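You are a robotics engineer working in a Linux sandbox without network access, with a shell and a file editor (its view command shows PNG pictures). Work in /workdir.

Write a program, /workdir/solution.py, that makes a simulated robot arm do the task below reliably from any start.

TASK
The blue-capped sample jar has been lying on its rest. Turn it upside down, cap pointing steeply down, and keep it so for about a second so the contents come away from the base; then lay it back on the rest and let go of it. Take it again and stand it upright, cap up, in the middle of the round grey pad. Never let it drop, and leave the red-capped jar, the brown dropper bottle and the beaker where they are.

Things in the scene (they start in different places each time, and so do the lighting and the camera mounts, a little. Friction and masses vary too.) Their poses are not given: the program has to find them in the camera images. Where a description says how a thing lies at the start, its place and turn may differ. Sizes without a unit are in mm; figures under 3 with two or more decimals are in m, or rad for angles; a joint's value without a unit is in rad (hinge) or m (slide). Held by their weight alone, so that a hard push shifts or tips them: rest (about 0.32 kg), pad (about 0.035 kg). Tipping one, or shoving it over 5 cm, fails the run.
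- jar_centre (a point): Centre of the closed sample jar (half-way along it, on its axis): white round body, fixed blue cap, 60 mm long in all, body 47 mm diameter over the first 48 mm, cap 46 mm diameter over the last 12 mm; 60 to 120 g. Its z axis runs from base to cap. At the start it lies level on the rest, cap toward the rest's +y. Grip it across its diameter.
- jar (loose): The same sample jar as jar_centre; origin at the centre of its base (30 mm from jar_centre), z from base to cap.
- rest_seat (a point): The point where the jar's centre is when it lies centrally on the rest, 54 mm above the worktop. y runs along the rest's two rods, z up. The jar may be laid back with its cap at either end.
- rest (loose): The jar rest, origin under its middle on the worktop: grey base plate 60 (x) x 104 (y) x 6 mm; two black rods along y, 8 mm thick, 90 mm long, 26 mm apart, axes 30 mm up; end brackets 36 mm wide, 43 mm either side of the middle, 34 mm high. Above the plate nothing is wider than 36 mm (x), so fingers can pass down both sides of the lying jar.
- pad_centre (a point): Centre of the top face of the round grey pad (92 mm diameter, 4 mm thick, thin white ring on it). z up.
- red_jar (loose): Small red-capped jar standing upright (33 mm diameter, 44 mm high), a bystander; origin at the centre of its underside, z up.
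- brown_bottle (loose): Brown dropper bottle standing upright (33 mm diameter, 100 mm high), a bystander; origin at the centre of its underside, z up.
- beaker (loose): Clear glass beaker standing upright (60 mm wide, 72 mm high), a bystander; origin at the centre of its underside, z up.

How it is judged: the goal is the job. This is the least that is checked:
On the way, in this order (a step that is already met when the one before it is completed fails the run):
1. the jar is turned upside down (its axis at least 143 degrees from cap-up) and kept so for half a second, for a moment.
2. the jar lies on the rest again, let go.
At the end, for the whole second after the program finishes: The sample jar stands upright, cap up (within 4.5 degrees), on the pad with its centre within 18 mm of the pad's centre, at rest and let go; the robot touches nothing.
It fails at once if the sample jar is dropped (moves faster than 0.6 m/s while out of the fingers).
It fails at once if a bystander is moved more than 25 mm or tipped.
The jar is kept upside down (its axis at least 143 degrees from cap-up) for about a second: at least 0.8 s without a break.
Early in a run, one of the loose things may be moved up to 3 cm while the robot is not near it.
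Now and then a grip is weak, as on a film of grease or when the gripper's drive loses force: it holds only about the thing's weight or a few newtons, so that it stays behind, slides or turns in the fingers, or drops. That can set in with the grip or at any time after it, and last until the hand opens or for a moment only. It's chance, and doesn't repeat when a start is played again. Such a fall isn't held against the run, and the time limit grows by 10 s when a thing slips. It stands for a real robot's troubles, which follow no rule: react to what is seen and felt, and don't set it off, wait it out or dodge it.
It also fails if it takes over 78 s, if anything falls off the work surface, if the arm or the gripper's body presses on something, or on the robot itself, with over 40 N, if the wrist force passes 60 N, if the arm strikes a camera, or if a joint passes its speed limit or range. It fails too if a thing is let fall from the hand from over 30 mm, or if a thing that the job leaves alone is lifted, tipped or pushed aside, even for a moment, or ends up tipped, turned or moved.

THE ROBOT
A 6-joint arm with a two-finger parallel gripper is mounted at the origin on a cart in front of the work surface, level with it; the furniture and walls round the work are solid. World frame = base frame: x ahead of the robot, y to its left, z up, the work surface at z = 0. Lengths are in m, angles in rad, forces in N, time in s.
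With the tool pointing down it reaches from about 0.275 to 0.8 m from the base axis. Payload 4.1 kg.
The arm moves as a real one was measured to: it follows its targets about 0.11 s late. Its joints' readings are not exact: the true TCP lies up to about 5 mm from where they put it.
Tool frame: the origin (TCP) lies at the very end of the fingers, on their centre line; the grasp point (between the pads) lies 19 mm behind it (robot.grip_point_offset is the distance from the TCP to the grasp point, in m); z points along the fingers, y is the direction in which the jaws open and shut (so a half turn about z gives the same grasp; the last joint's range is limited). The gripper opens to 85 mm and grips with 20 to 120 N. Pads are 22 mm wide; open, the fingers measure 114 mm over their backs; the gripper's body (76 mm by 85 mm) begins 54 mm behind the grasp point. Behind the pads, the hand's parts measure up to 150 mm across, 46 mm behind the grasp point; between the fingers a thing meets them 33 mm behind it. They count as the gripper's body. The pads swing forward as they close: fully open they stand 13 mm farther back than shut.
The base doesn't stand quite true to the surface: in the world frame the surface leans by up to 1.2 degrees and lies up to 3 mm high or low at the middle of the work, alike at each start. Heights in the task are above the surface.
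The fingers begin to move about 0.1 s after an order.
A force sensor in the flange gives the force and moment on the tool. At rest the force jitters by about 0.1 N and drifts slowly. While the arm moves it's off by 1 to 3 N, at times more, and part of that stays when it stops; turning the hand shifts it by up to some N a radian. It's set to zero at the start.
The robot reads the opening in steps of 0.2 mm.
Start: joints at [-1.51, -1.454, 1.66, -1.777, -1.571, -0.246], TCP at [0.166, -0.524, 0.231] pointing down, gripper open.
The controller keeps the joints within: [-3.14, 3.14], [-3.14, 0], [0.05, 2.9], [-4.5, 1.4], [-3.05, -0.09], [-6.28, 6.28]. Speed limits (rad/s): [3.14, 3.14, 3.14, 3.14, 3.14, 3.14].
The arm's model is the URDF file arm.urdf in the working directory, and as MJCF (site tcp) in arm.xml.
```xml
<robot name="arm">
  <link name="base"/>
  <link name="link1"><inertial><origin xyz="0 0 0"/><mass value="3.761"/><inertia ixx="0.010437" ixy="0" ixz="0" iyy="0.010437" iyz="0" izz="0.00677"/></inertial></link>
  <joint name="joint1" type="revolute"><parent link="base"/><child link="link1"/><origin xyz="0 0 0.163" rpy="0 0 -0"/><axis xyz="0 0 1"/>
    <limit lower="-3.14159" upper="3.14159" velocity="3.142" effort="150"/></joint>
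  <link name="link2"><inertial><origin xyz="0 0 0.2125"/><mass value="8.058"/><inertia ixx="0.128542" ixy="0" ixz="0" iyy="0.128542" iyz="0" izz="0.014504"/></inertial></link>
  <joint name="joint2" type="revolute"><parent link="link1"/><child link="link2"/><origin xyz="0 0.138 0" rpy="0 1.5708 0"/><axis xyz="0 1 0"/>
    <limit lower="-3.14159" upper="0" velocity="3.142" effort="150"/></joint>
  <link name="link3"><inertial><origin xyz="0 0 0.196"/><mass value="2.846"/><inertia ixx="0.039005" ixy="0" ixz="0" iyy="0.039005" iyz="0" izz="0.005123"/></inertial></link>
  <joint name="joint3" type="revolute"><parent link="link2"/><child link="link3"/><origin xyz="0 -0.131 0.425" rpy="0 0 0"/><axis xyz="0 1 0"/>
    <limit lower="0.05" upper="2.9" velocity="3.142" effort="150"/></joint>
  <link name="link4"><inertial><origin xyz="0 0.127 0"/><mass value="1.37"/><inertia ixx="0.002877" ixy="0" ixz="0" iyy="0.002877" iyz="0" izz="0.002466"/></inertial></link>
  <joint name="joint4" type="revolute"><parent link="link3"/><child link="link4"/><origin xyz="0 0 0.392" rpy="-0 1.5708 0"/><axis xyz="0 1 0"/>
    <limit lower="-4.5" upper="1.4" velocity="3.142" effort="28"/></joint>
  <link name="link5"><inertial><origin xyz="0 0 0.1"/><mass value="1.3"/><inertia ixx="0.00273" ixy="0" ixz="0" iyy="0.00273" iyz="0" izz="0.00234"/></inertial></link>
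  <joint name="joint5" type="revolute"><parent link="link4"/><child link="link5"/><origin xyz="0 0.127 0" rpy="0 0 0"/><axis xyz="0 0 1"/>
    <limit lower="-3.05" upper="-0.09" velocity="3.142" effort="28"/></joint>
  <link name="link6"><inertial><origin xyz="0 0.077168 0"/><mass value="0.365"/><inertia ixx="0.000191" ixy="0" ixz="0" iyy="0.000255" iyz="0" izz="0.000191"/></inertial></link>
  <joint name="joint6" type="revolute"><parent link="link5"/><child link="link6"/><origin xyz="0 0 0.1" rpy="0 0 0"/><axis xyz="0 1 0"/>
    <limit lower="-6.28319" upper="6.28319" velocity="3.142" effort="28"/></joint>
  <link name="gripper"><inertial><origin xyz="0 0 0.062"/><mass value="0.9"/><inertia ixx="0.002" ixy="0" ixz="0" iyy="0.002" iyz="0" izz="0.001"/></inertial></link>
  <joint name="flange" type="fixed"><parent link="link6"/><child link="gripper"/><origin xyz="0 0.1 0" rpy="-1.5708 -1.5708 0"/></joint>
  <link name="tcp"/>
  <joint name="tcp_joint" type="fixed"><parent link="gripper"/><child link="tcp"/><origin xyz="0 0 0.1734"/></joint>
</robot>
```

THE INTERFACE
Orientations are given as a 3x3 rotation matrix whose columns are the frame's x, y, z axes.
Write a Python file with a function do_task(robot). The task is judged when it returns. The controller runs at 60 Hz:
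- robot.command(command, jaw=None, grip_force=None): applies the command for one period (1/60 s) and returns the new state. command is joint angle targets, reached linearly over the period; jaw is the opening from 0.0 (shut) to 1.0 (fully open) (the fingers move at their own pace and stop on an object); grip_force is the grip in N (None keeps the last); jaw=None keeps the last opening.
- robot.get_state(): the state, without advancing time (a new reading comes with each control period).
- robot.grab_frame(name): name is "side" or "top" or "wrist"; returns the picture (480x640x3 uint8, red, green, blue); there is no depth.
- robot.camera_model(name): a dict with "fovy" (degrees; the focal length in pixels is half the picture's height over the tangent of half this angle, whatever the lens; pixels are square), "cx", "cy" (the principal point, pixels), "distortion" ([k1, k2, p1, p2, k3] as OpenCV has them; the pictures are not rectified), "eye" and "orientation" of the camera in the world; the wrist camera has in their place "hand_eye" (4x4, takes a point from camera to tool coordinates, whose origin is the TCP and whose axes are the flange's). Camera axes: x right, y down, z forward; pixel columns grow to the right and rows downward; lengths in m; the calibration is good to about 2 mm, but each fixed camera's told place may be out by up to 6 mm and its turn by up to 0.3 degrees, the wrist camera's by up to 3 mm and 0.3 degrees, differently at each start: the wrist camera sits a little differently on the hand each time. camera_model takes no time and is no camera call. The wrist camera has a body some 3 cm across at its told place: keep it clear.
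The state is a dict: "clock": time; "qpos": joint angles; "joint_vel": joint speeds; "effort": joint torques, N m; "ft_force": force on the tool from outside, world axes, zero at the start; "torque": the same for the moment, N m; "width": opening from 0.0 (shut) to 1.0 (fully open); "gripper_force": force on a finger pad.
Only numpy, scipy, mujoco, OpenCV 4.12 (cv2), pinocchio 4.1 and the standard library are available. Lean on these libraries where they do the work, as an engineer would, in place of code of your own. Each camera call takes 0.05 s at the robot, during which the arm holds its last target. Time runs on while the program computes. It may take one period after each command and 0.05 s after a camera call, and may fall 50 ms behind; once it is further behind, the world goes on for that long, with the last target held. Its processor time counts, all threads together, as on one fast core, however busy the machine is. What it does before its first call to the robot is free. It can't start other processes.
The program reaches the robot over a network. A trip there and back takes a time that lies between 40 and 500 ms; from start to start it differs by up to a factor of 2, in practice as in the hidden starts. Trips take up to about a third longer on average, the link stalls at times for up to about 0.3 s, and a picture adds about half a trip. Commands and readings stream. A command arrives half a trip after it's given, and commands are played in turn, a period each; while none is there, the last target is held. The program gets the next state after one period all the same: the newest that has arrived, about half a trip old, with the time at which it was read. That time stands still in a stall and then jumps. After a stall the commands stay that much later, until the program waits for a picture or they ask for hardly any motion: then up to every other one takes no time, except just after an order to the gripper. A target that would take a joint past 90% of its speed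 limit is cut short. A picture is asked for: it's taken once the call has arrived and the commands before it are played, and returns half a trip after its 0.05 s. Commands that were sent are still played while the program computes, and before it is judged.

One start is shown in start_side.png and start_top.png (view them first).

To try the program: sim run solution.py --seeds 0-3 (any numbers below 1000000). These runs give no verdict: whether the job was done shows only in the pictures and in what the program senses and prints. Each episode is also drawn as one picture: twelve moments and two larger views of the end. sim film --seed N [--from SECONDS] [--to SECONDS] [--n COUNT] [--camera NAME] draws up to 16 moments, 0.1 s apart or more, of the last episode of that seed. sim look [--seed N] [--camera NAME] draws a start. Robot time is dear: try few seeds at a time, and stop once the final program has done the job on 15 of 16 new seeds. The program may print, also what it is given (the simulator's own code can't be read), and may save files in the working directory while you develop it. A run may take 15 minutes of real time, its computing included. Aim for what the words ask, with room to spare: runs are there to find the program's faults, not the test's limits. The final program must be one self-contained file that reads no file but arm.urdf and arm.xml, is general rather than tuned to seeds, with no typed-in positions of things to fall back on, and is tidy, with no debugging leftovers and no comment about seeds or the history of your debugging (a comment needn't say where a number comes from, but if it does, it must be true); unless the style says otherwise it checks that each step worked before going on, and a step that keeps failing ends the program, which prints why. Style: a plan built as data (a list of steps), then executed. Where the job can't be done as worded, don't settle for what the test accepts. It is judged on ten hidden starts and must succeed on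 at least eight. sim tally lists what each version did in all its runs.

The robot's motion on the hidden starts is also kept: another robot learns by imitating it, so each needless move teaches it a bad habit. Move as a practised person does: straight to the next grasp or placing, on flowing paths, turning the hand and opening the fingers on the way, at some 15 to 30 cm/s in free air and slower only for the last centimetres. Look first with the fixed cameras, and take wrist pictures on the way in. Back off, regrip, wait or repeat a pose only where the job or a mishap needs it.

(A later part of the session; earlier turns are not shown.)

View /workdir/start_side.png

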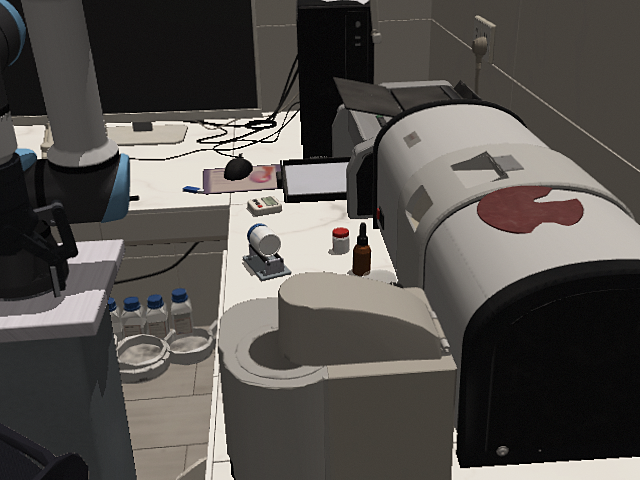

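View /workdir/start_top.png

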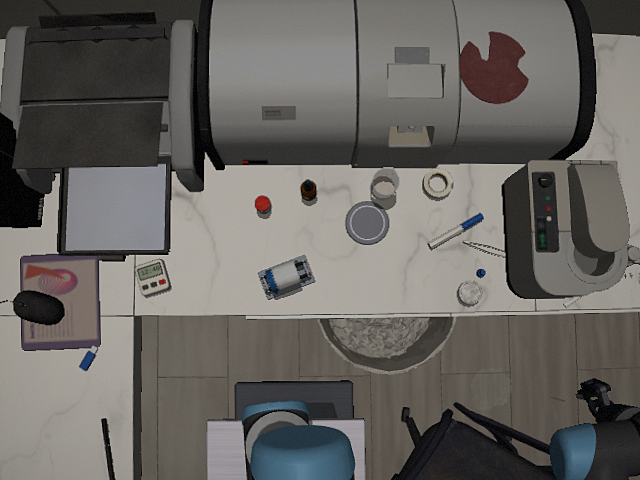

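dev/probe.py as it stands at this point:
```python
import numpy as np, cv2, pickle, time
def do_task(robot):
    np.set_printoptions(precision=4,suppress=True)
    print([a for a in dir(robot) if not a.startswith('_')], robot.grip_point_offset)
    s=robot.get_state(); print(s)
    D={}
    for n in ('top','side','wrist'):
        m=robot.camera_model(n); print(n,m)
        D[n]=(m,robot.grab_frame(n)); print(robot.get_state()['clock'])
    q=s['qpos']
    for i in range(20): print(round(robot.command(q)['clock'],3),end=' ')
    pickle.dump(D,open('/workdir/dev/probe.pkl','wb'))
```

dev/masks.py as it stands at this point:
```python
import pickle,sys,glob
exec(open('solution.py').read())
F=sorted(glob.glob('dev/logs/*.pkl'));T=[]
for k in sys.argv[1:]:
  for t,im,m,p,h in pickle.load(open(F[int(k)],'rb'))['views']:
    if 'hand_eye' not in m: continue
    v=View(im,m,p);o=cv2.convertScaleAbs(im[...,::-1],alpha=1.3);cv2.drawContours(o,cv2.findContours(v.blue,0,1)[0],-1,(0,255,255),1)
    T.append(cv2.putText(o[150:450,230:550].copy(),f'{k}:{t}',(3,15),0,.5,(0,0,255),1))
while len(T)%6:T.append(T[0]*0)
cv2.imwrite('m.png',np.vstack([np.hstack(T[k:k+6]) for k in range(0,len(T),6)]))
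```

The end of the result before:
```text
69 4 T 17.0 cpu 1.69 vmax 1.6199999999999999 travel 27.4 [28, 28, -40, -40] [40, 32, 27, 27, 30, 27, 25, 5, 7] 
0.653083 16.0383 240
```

```bash
cd /workdir; sim run solution.py --seeds 1000-1007 | cut -c1-150; cat > dev/ends.py <<'E'
import sys,glob,cv2,numpy as np
T=[]
for s in sys.argv[1:]:
    im=cv2.imread(sorted(glob.glob(f'pics/film_*_{s}.png'),key=lambda f:int(f.split('_')[1]))[-1]);T.append(cv2.putText(np.hstack([im[675:,100:600],im[675:,700:1100]]),s,(5,50),0,.9,(0,0,255),2))
cv2.imwrite('m.png',np.vstack([np.hstack(T[k:k+2]) for k in range(0,len(T),2)]))
E
python dev/ends.py $(seq 1000 1007)
```

View /workdir/m.png

```text
seed 1000: ran (19.97 s)
  peaks (forces smoothed over 0.04 s; joint_speed as a share of its limit): {'wrist_N': 19.74, 'joint_speed': 0.44}
  printed:
    The jar has been inverted and rested, and stands 1 mm from the pad's middle.
seed 1001: ran (21.31 s, 0.05 s of it while the program computed)
  peaks (forces smoothed over 0.04 s; joint_speed as a share of its limit): {'wrist_N': 18.52, 'joint_speed': 0.57}
  printed:
    The jar has been inverted and rested, and stands 3 mm from the pad's middle.
seed 1002: ran (20.83 s, 0.06 s of it while the program computed)
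  peaks (forces smoothed over 0.04 s; joint_speed as a share of its limit): {'wrist_N': 19.83, 'joint_speed': 0.53}
  printed:
    The jar has been inverted and rested, and stands 3 mm from the pad's middle.
seed 1003: ran (21.91 s, 0.25 s of it while the program computed)
  peaks (forces smoothed over 0.04 s; joint_speed as a share of its limit): {'wrist_N': 23.94, 'joint_speed': 0.44}
  printed:
    The jar has been inverted and rested, and stands 2 mm from the pad's middle.
seed 1004: ran (21.63 s)
  peaks (forces smoothed over 0.04 s; joint_speed as a share of its limit): {'wrist_N': 26.77, 'joint_speed': 0.45}
  printed:
    The jar has been inverted and rested, and stands 1 mm from the pad's middle.
seed 1005: ran (21.39 s, 0.07 s of it while the program computed)
  peaks (forces smoothed over 0.04 s; joint_speed as a share of its limit): {'wrist_N': 31.4, 'joint_speed': 0.53}
  printed:
    The jar has been inverted and rested, and stands 2 mm from the pad's middle.
seed 1006: ran (19.22 s)
  peaks (forces smoothed over 0.04 s; joint_speed as a share of its limit): {'wrist_N': 21.59, 'joint_speed': 0.47}
  printed:
    The jar has been inverted and rested, and stands 2 mm from the pad's middle.
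seed 1007: ran (21.47 s, 0.08 s of it while the program computed)
  peaks (forces smoothed over 0.04 s; joint_speed as a share of its limit): {'wrist_N': 13.99, 'joint_speed': 0.57}
  printed:
    The jar has been inverted and rested, and stands 3 mm from the pad's middle.
seed 1000 drawn, picture: /workdir/pics/film_29_1000.png
seed 1001 drawn, picture: /workdir/pics/film_29_1001.png
seed 1002 drawn, picture: /workdir/pics/film_29_1002.png
seed 1003 drawn, picture: /workdir/pics/film_29_1003.png
seed 1004 drawn, picture: /workdir/pics/film_29_1004.png
seed 1005 drawn, picture: /workdir/pics/film_29_1005.png
seed 1006 drawn, picture: /workdir/pics/film_29_1006.png
seed 1007 drawn, picture: /workdir/pics/film_29_1007.png
8 run
```

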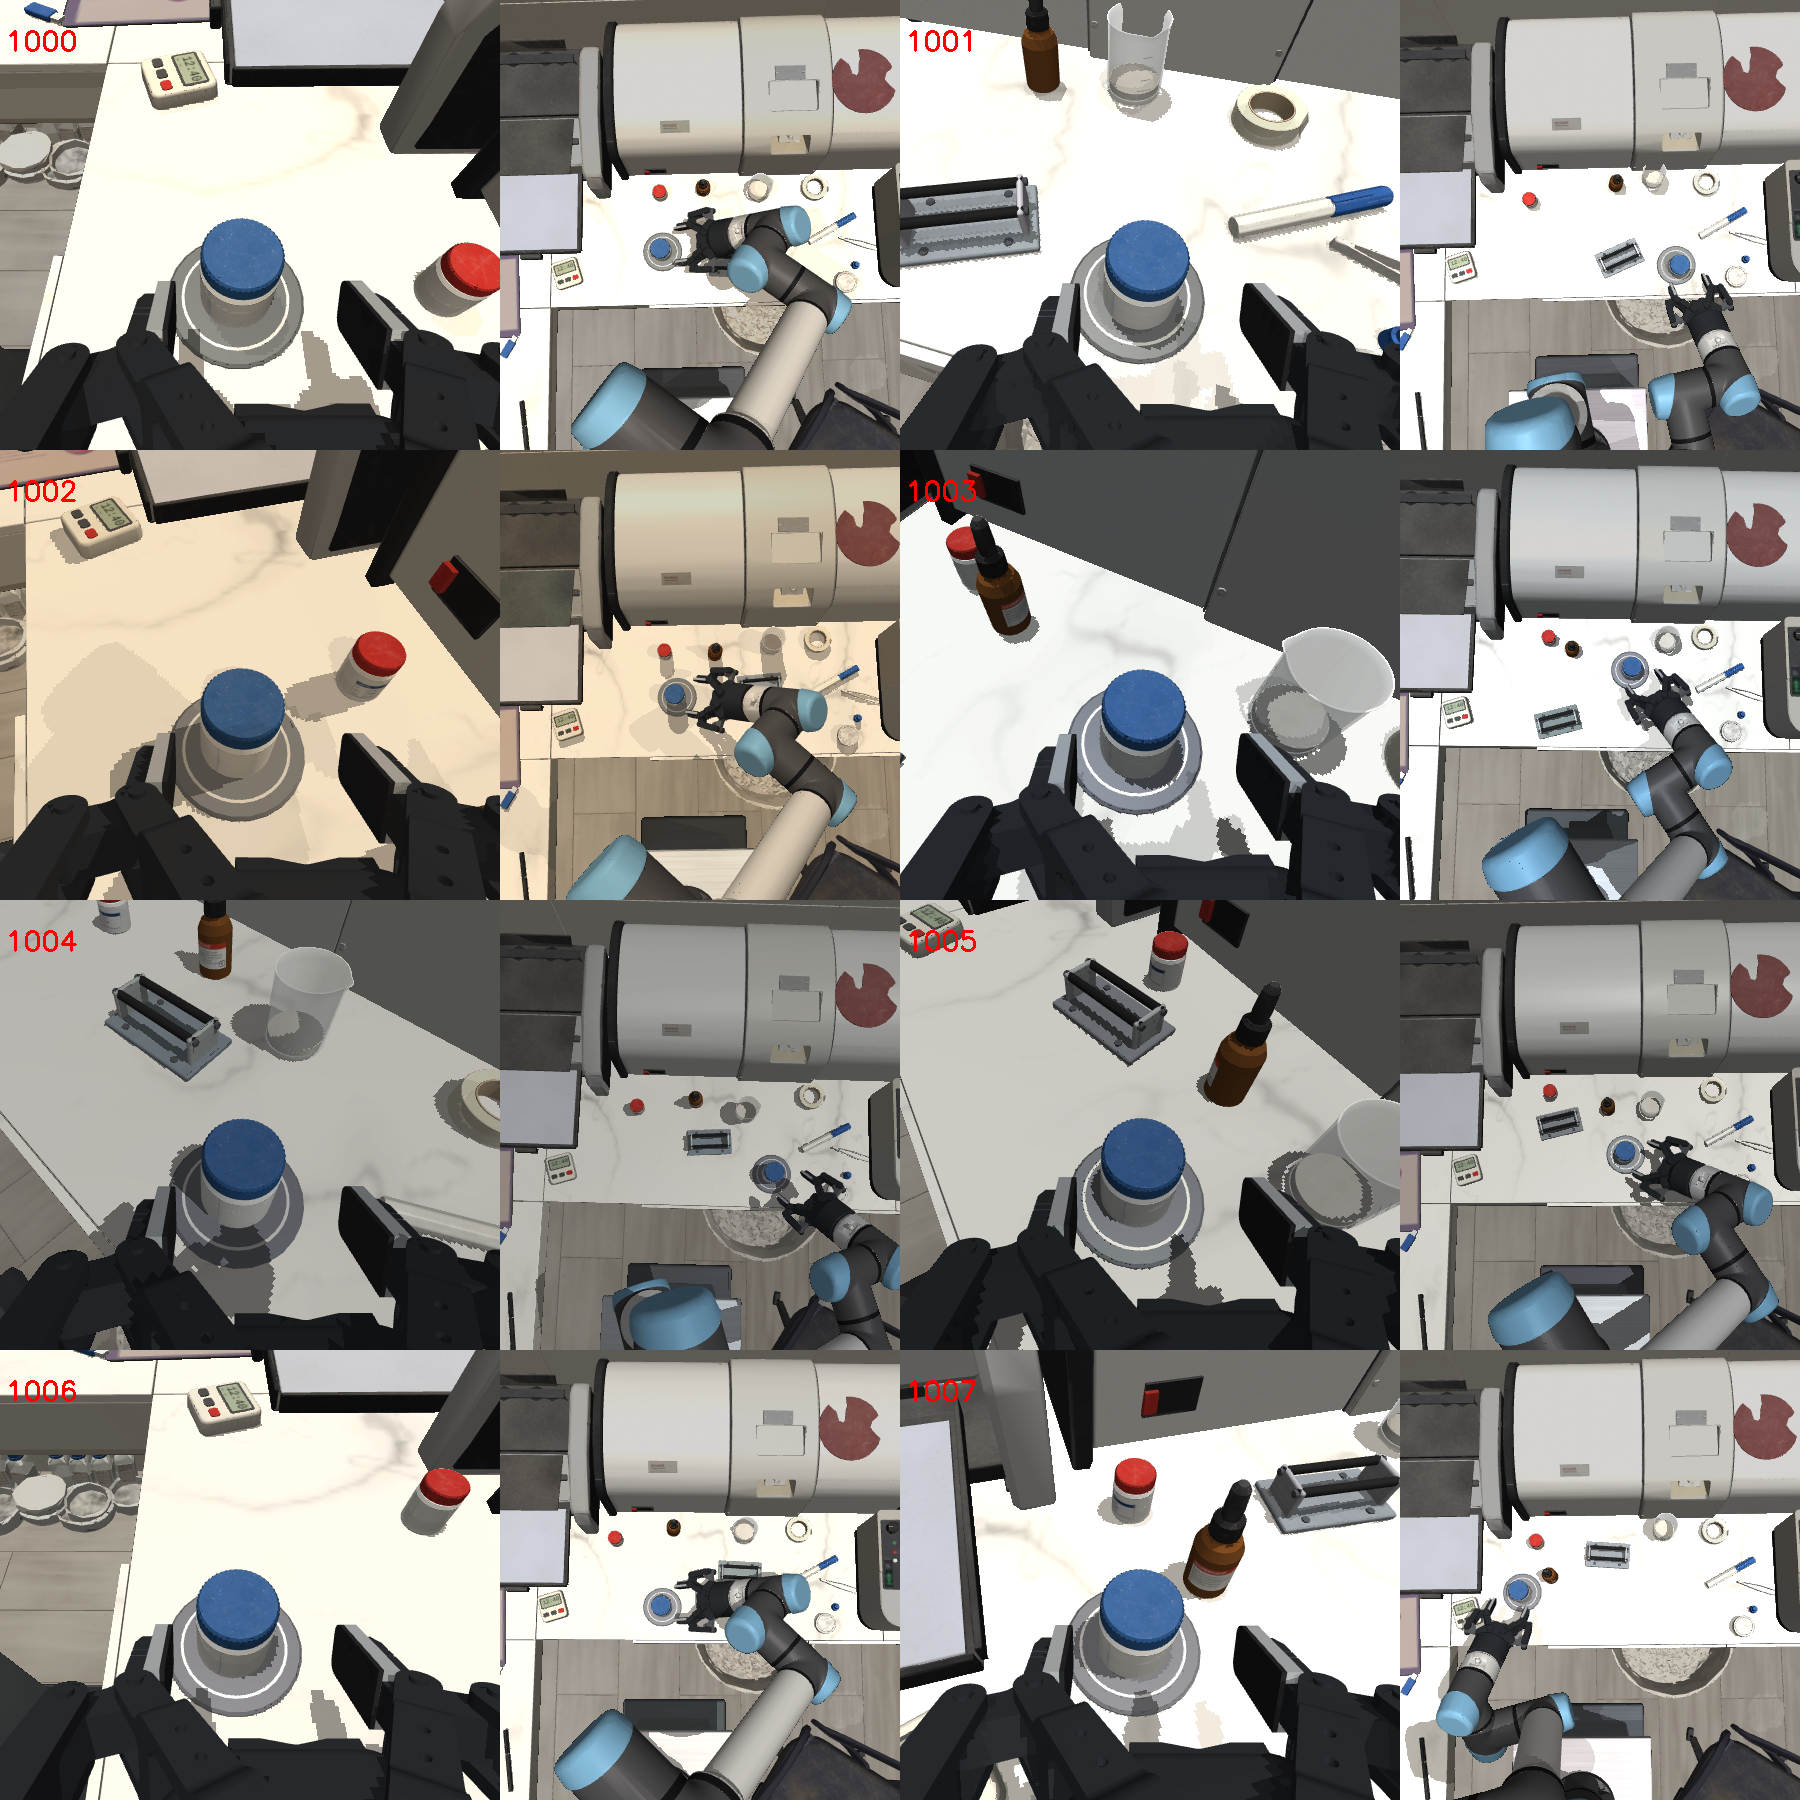

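```bash
cd /workdir; python - <<'E'
import pickle,cv2
exec(open('solution.py').read())
D=pickle.load(open('dev/probe.pkl','rb'));A=Arm(.0187,D['wrist'][0]['hand_eye'])
w=View(D['wrist'][1],D['wrist'][0],A.pose(np.array([-1.5101,-1.4535,1.66,-1.7773,-1.5708,-.2461]))@A.camera);m=D['top'][0];t=View(D['top'][1],m,make_pose(m['orientation'],m['eye']))
r=least_squares(lambda P:np.r_[w.project(P)[0]-[305,299],t.project(P)[0]-[467,418]],[.2,-.3,-.1]);print('chair corner',r.x,r.fun)
E
sim film --seed 1001 --from 5.5 --to 13 --n 16 --camera side; sim run solution.py --seeds 1008-1015 | cut -c1-150; python dev/ends.py $(seq 1008 1015); ls -t pics | head -12
```

View /workdir/m.png

```text
chair corner [ 0.1597224  -0.36712824 -0.12286507] [-0.82063811 -0.28516237  0.00670248  1.47964757]
picture: /workdir/pics/part_0_1001.png
seed 1008: ran (20.33 s)
  peaks (forces smoothed over 0.04 s; joint_speed as a share of its limit): {'wrist_N': 24.5, 'joint_speed': 0.57}
  printed:
    The jar has been inverted and rested, and stands 1 mm from the pad's middle.
seed 1009: ran (21.66 s, 0.05 s of it while the program computed)
  peaks (forces smoothed over 0.04 s; joint_speed as a share of its limit): {'wrist_N': 24.13, 'joint_speed': 0.42}
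  printed:
    The jar has been inverted and rested, and stands 4 mm from the pad's middle.
seed 1010: ran (21.28 s, 0.07 s of it while the program computed)
  peaks (forces smoothed over 0.04 s; joint_speed as a share of its limit): {'wrist_N': 30.77, 'joint_speed': 0.57}
  printed:
    The jar has been inverted and rested, and stands 4 mm from the pad's middle.
seed 1011: ran (21.99 s)
  peaks (forces smoothed over 0.04 s; joint_speed as a share of its limit): {'wrist_N': 17.63, 'joint_speed': 0.43}
  printed:
    The jar has been inverted and rested, and stands 1 mm from the pad's middle.
seed 1012: ran (20.69 s)
  peaks (forces smoothed over 0.04 s; joint_speed as a share of its limit): {'wrist_N': 18.89, 'joint_speed': 0.57}
  printed:
    The jar has been inverted and rested, and stands 2 mm from the pad's middle.
seed 1013: ran (21.09 s)
  peaks (forces smoothed over 0.04 s; joint_speed as a share of its limit): {'wrist_N': 21.94, 'joint_speed': 0.51}
  printed:
    The jar has been inverted and rested, and stands 0 mm from the pad's middle.
seed 1014: ran (20.73 s)
  peaks (forces smoothed over 0.04 s; joint_speed as a share of its limit): {'wrist_N': 20.49, 'joint_speed': 0.57}
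  printed:
    The jar has been inverted and rested, and stands 1 mm from the pad's middle.
seed 1015: ran (20.32 s, 0.09 s of it while the program computed)
  peaks (forces smoothed over 0.04 s; joint_speed as a share of its limit): {'wrist_N': 20.49, 'joint_speed': 0.44}
  printed:
    The jar has been inverted and rested, and stands 2 mm from the pad's middle.
seed 1008 drawn, picture: /workdir/pics/film_37_1008.png
seed 1009 drawn, picture: /workdir/pics/film_37_1009.png
seed 1010 drawn, picture: /workdir/pics/film_37_1010.png
seed 1011 drawn, picture: /workdir/pics/film_37_1011.png
seed 1012 drawn, picture: /workdir/pics/film_37_1012.png
seed 1013 drawn, picture: /workdir/pics/film_37_1013.png
seed 1014 drawn, picture: /workdir/pics/film_37_1014.png
seed 1015 drawn, picture: /workdir/pics/film_37_1015.png
8 run
film_37_1015.png
film_37_1014.png
film_37_1013.png
film_37_1012.png
film_37_1011.png
film_37_1010.png
film_37_1009.png
film_37_1008.png
part_0_1001.png
film_29_1007.png
film_29_1006.png
film_29_1005.png
```

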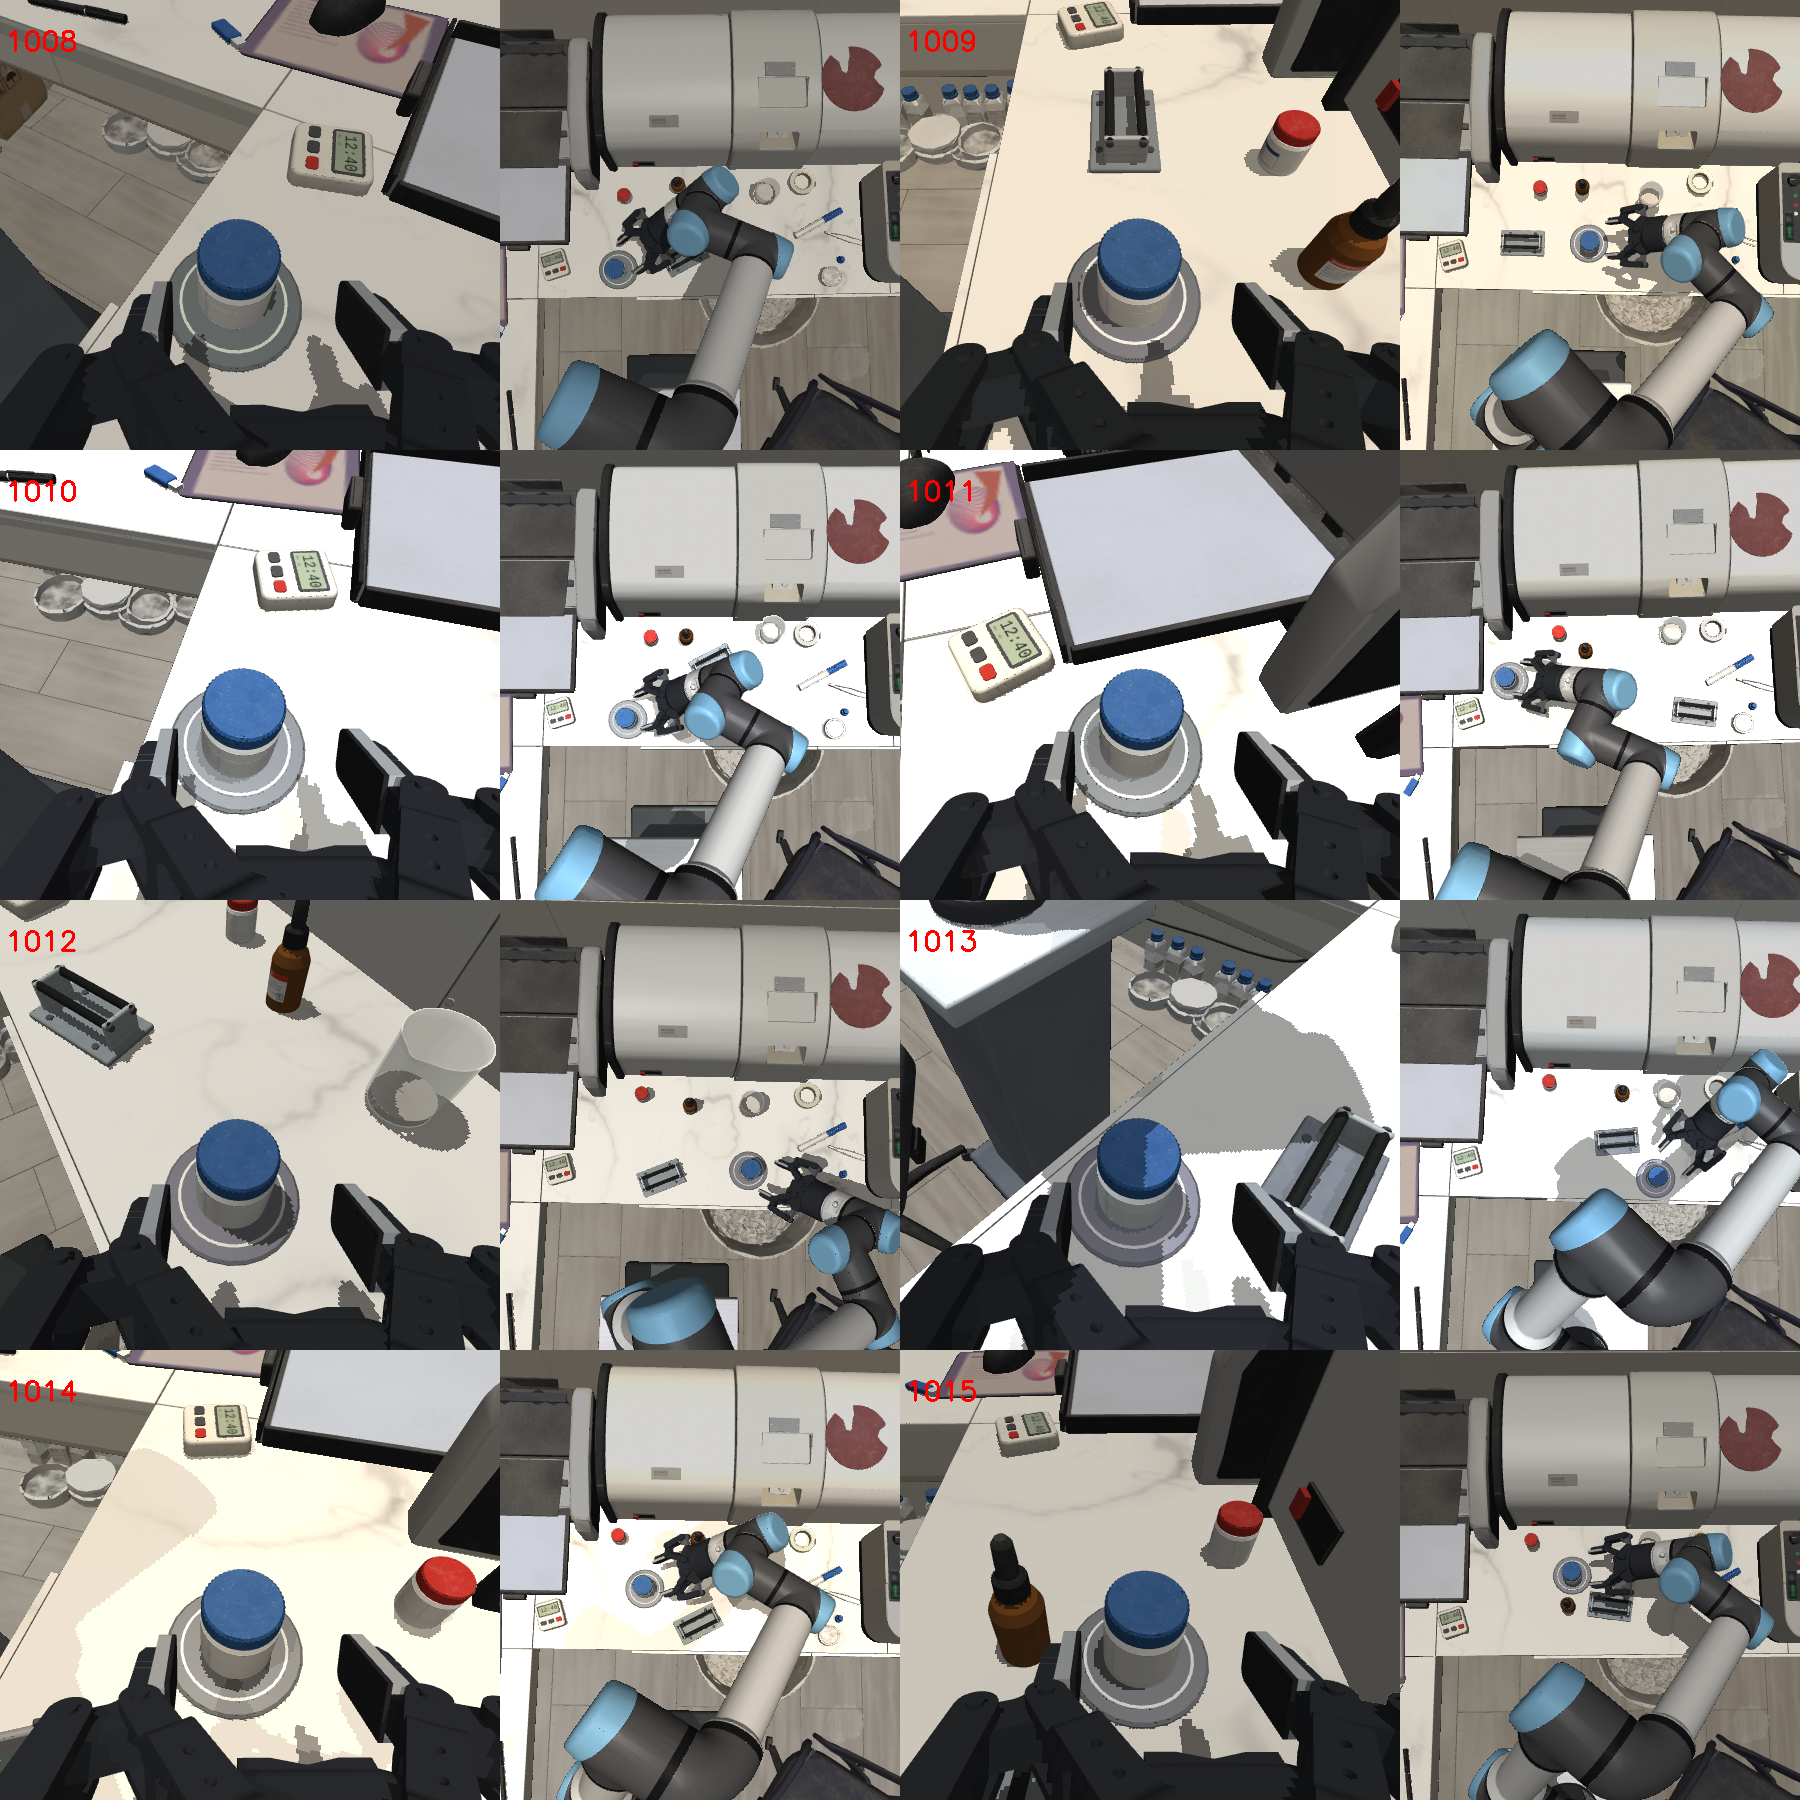

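View /workdir/pics/part_0_1001.png

```bash
cd /workdir; python - <<'E'
import pickle,glob,re
exec(open('solution.py').read())
A=Arm(.0187,np.eye(4))
for f in sorted(glob.glob('dev/logs/*.pkl'))[-4:]:
    L=pickle.load(open(f,'rb'));T=L['ticks'];s=float(re.search(r'\] (\S+) world',next(e for e in L['ev'] if 'hold' in e))[1]);T=T[(T[:,0]>5.3)&(T[:,0]<10)]
    a=np.array([degrees_between(hold_at(s).moved(A.pose(r[7:13])).axis,UP) for r in T]);print(round(a.max()),np.ptp(T[a>143,0]).round(2),np.ptp(T[a>a.max()-3,0]).round(2))
E
grep -n -i 'seed\|debug\|pickle\|open(' solution.py; awk 'length>120' solution.py; wc -l solution.py; sed -n 1,50p solution.py; sim tally
```

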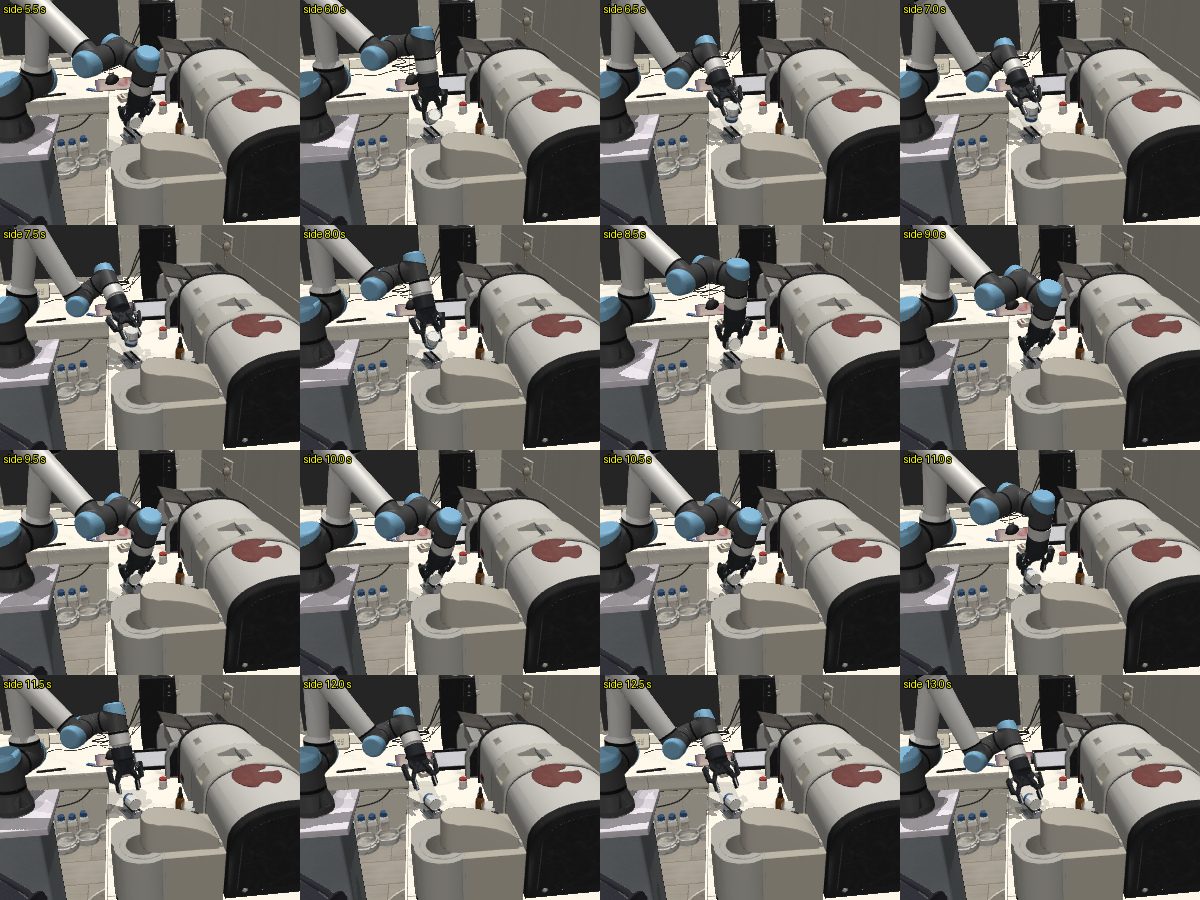

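```text
170 1.88 1.18
174 2.18 1.37
170 1.82 1.07
170 1.83 1.13
1175 solution.py
"""Invert the sample jar, lay it back on its rest, take it again and stand it on the pad.

The job is a list of steps (make_plan) that do_task executes. Every step checks its own
result. After a mishap the jar is found again and a new list is made for what is left to do.

A hand pose is a 4x4 matrix with the tool's axes and its origin at the grasp point.
"""
from collections import Counter, deque
from functools import cached_property
from itertools import product
from typing import Callable, NamedTuple

import cv2
import mujoco
import numpy as np
from scipy.ndimage import convolve1d, map_coordinates
from scipy.optimize import least_squares
from scipy.spatial.distance import cdist
from scipy.spatial.transform import Rotation

cv2.setNumThreads(1)

EX, EY, UP = np.eye(3)

# Sizes of the things.
JAR_RADIUS, JAR_HALF = 0.0235, 0.030
CAP_RADIUS, CAP_START, CAP_MIDDLE = 0.0228, 0.0179, 0.024       # as the cap shows in pictures
CAP_ROUNDING, CAP_LIP = 0.002, 0.0015       # its rounded top edge, and its overhang at the neck
SEAT_HEIGHT = 0.054
PLATE = np.array([0.030, 0.052, 0.006])         # half width, half length, height
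CRADLE = np.array([0.018, 0.047, 0.034])
PAD_RADIUS, PAD_RING, PAD_HEIGHT = 0.046, 0.0353, 0.004
RED_JAR, BOTTLE, BEAKER = (0.0165, 0.044), (0.0165, 0.100), (0.030, 0.072)   # radius, height
BOTTLE_SHOULDER, BOTTLE_NECK = 0.065, 0.011     # it is no wider than this radius above this height

# The open part of the bench, as a grid for top-down maps.
MAP_ORIGIN, MAP_CELL, MAP_SIZE = np.array([0.34, -0.45]), 0.002, (170, 400)


class Mishap(Exception):
    """A step did not work, but the job may still be saved."""


class Jar(NamedTuple):
    centre: np.ndarray
    axis: np.ndarray        # from base to cap

    def moved(self, pose):
        return Jar(pose[:3, :3] @ self.centre + pose[:3, 3], pose[:3, :3] @ self.axis)

version 1, dev/probe.py: 1 runs, on seeds 0; peak wrist force 0 N, highest fall 0 mm, largest shift of a thing to be left alone 0 mm
version 2, dev/look.py: 2 runs, on seeds 10,20; peak wrist force 6 N, highest fall 0 mm, largest shift of a thing to be left alone 0 mm
version 3, dev/traced.py: 1 runs, on seeds 0; peak wrist force 41 N, highest fall 0 mm, largest shift of a thing to be left alone 0 mm
version 4, dev/traced.py: 3 runs, on seeds 15,23,41; peak wrist force 20 N, highest fall 0 mm, largest shift of a thing to be left alone 0 mm
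version 5, dev/traced.py: 4 runs, on seeds 50-53; peak wrist force 21 N, highest fall 0 mm, largest shift of a thing to be left alone 0 mm
version 6, dev/traced.py: 3 runs, on seeds 54,62,66; peak wrist force 42 N, highest fall 54 mm, largest shift of a thing to be left alone 0 mm
version 7, dev/traced.py: 3 runs, on seeds 62,64,72; peak wrist force 49 N, highest fall 48 mm, largest shift of a thing to be left alone 0 mm
version 8, dev/traced.py: 4 runs, on seeds 11,68-69,77; peak wrist force 33 N, highest fall 0 mm, largest shift of a thing to be left alone 0 mm
version 9, solution.py as it stands: 16 runs, on seeds 1000-1015; peak wrist force 31 N, highest fall 0 mm, largest shift of a thing to be left alone 0 mm
```

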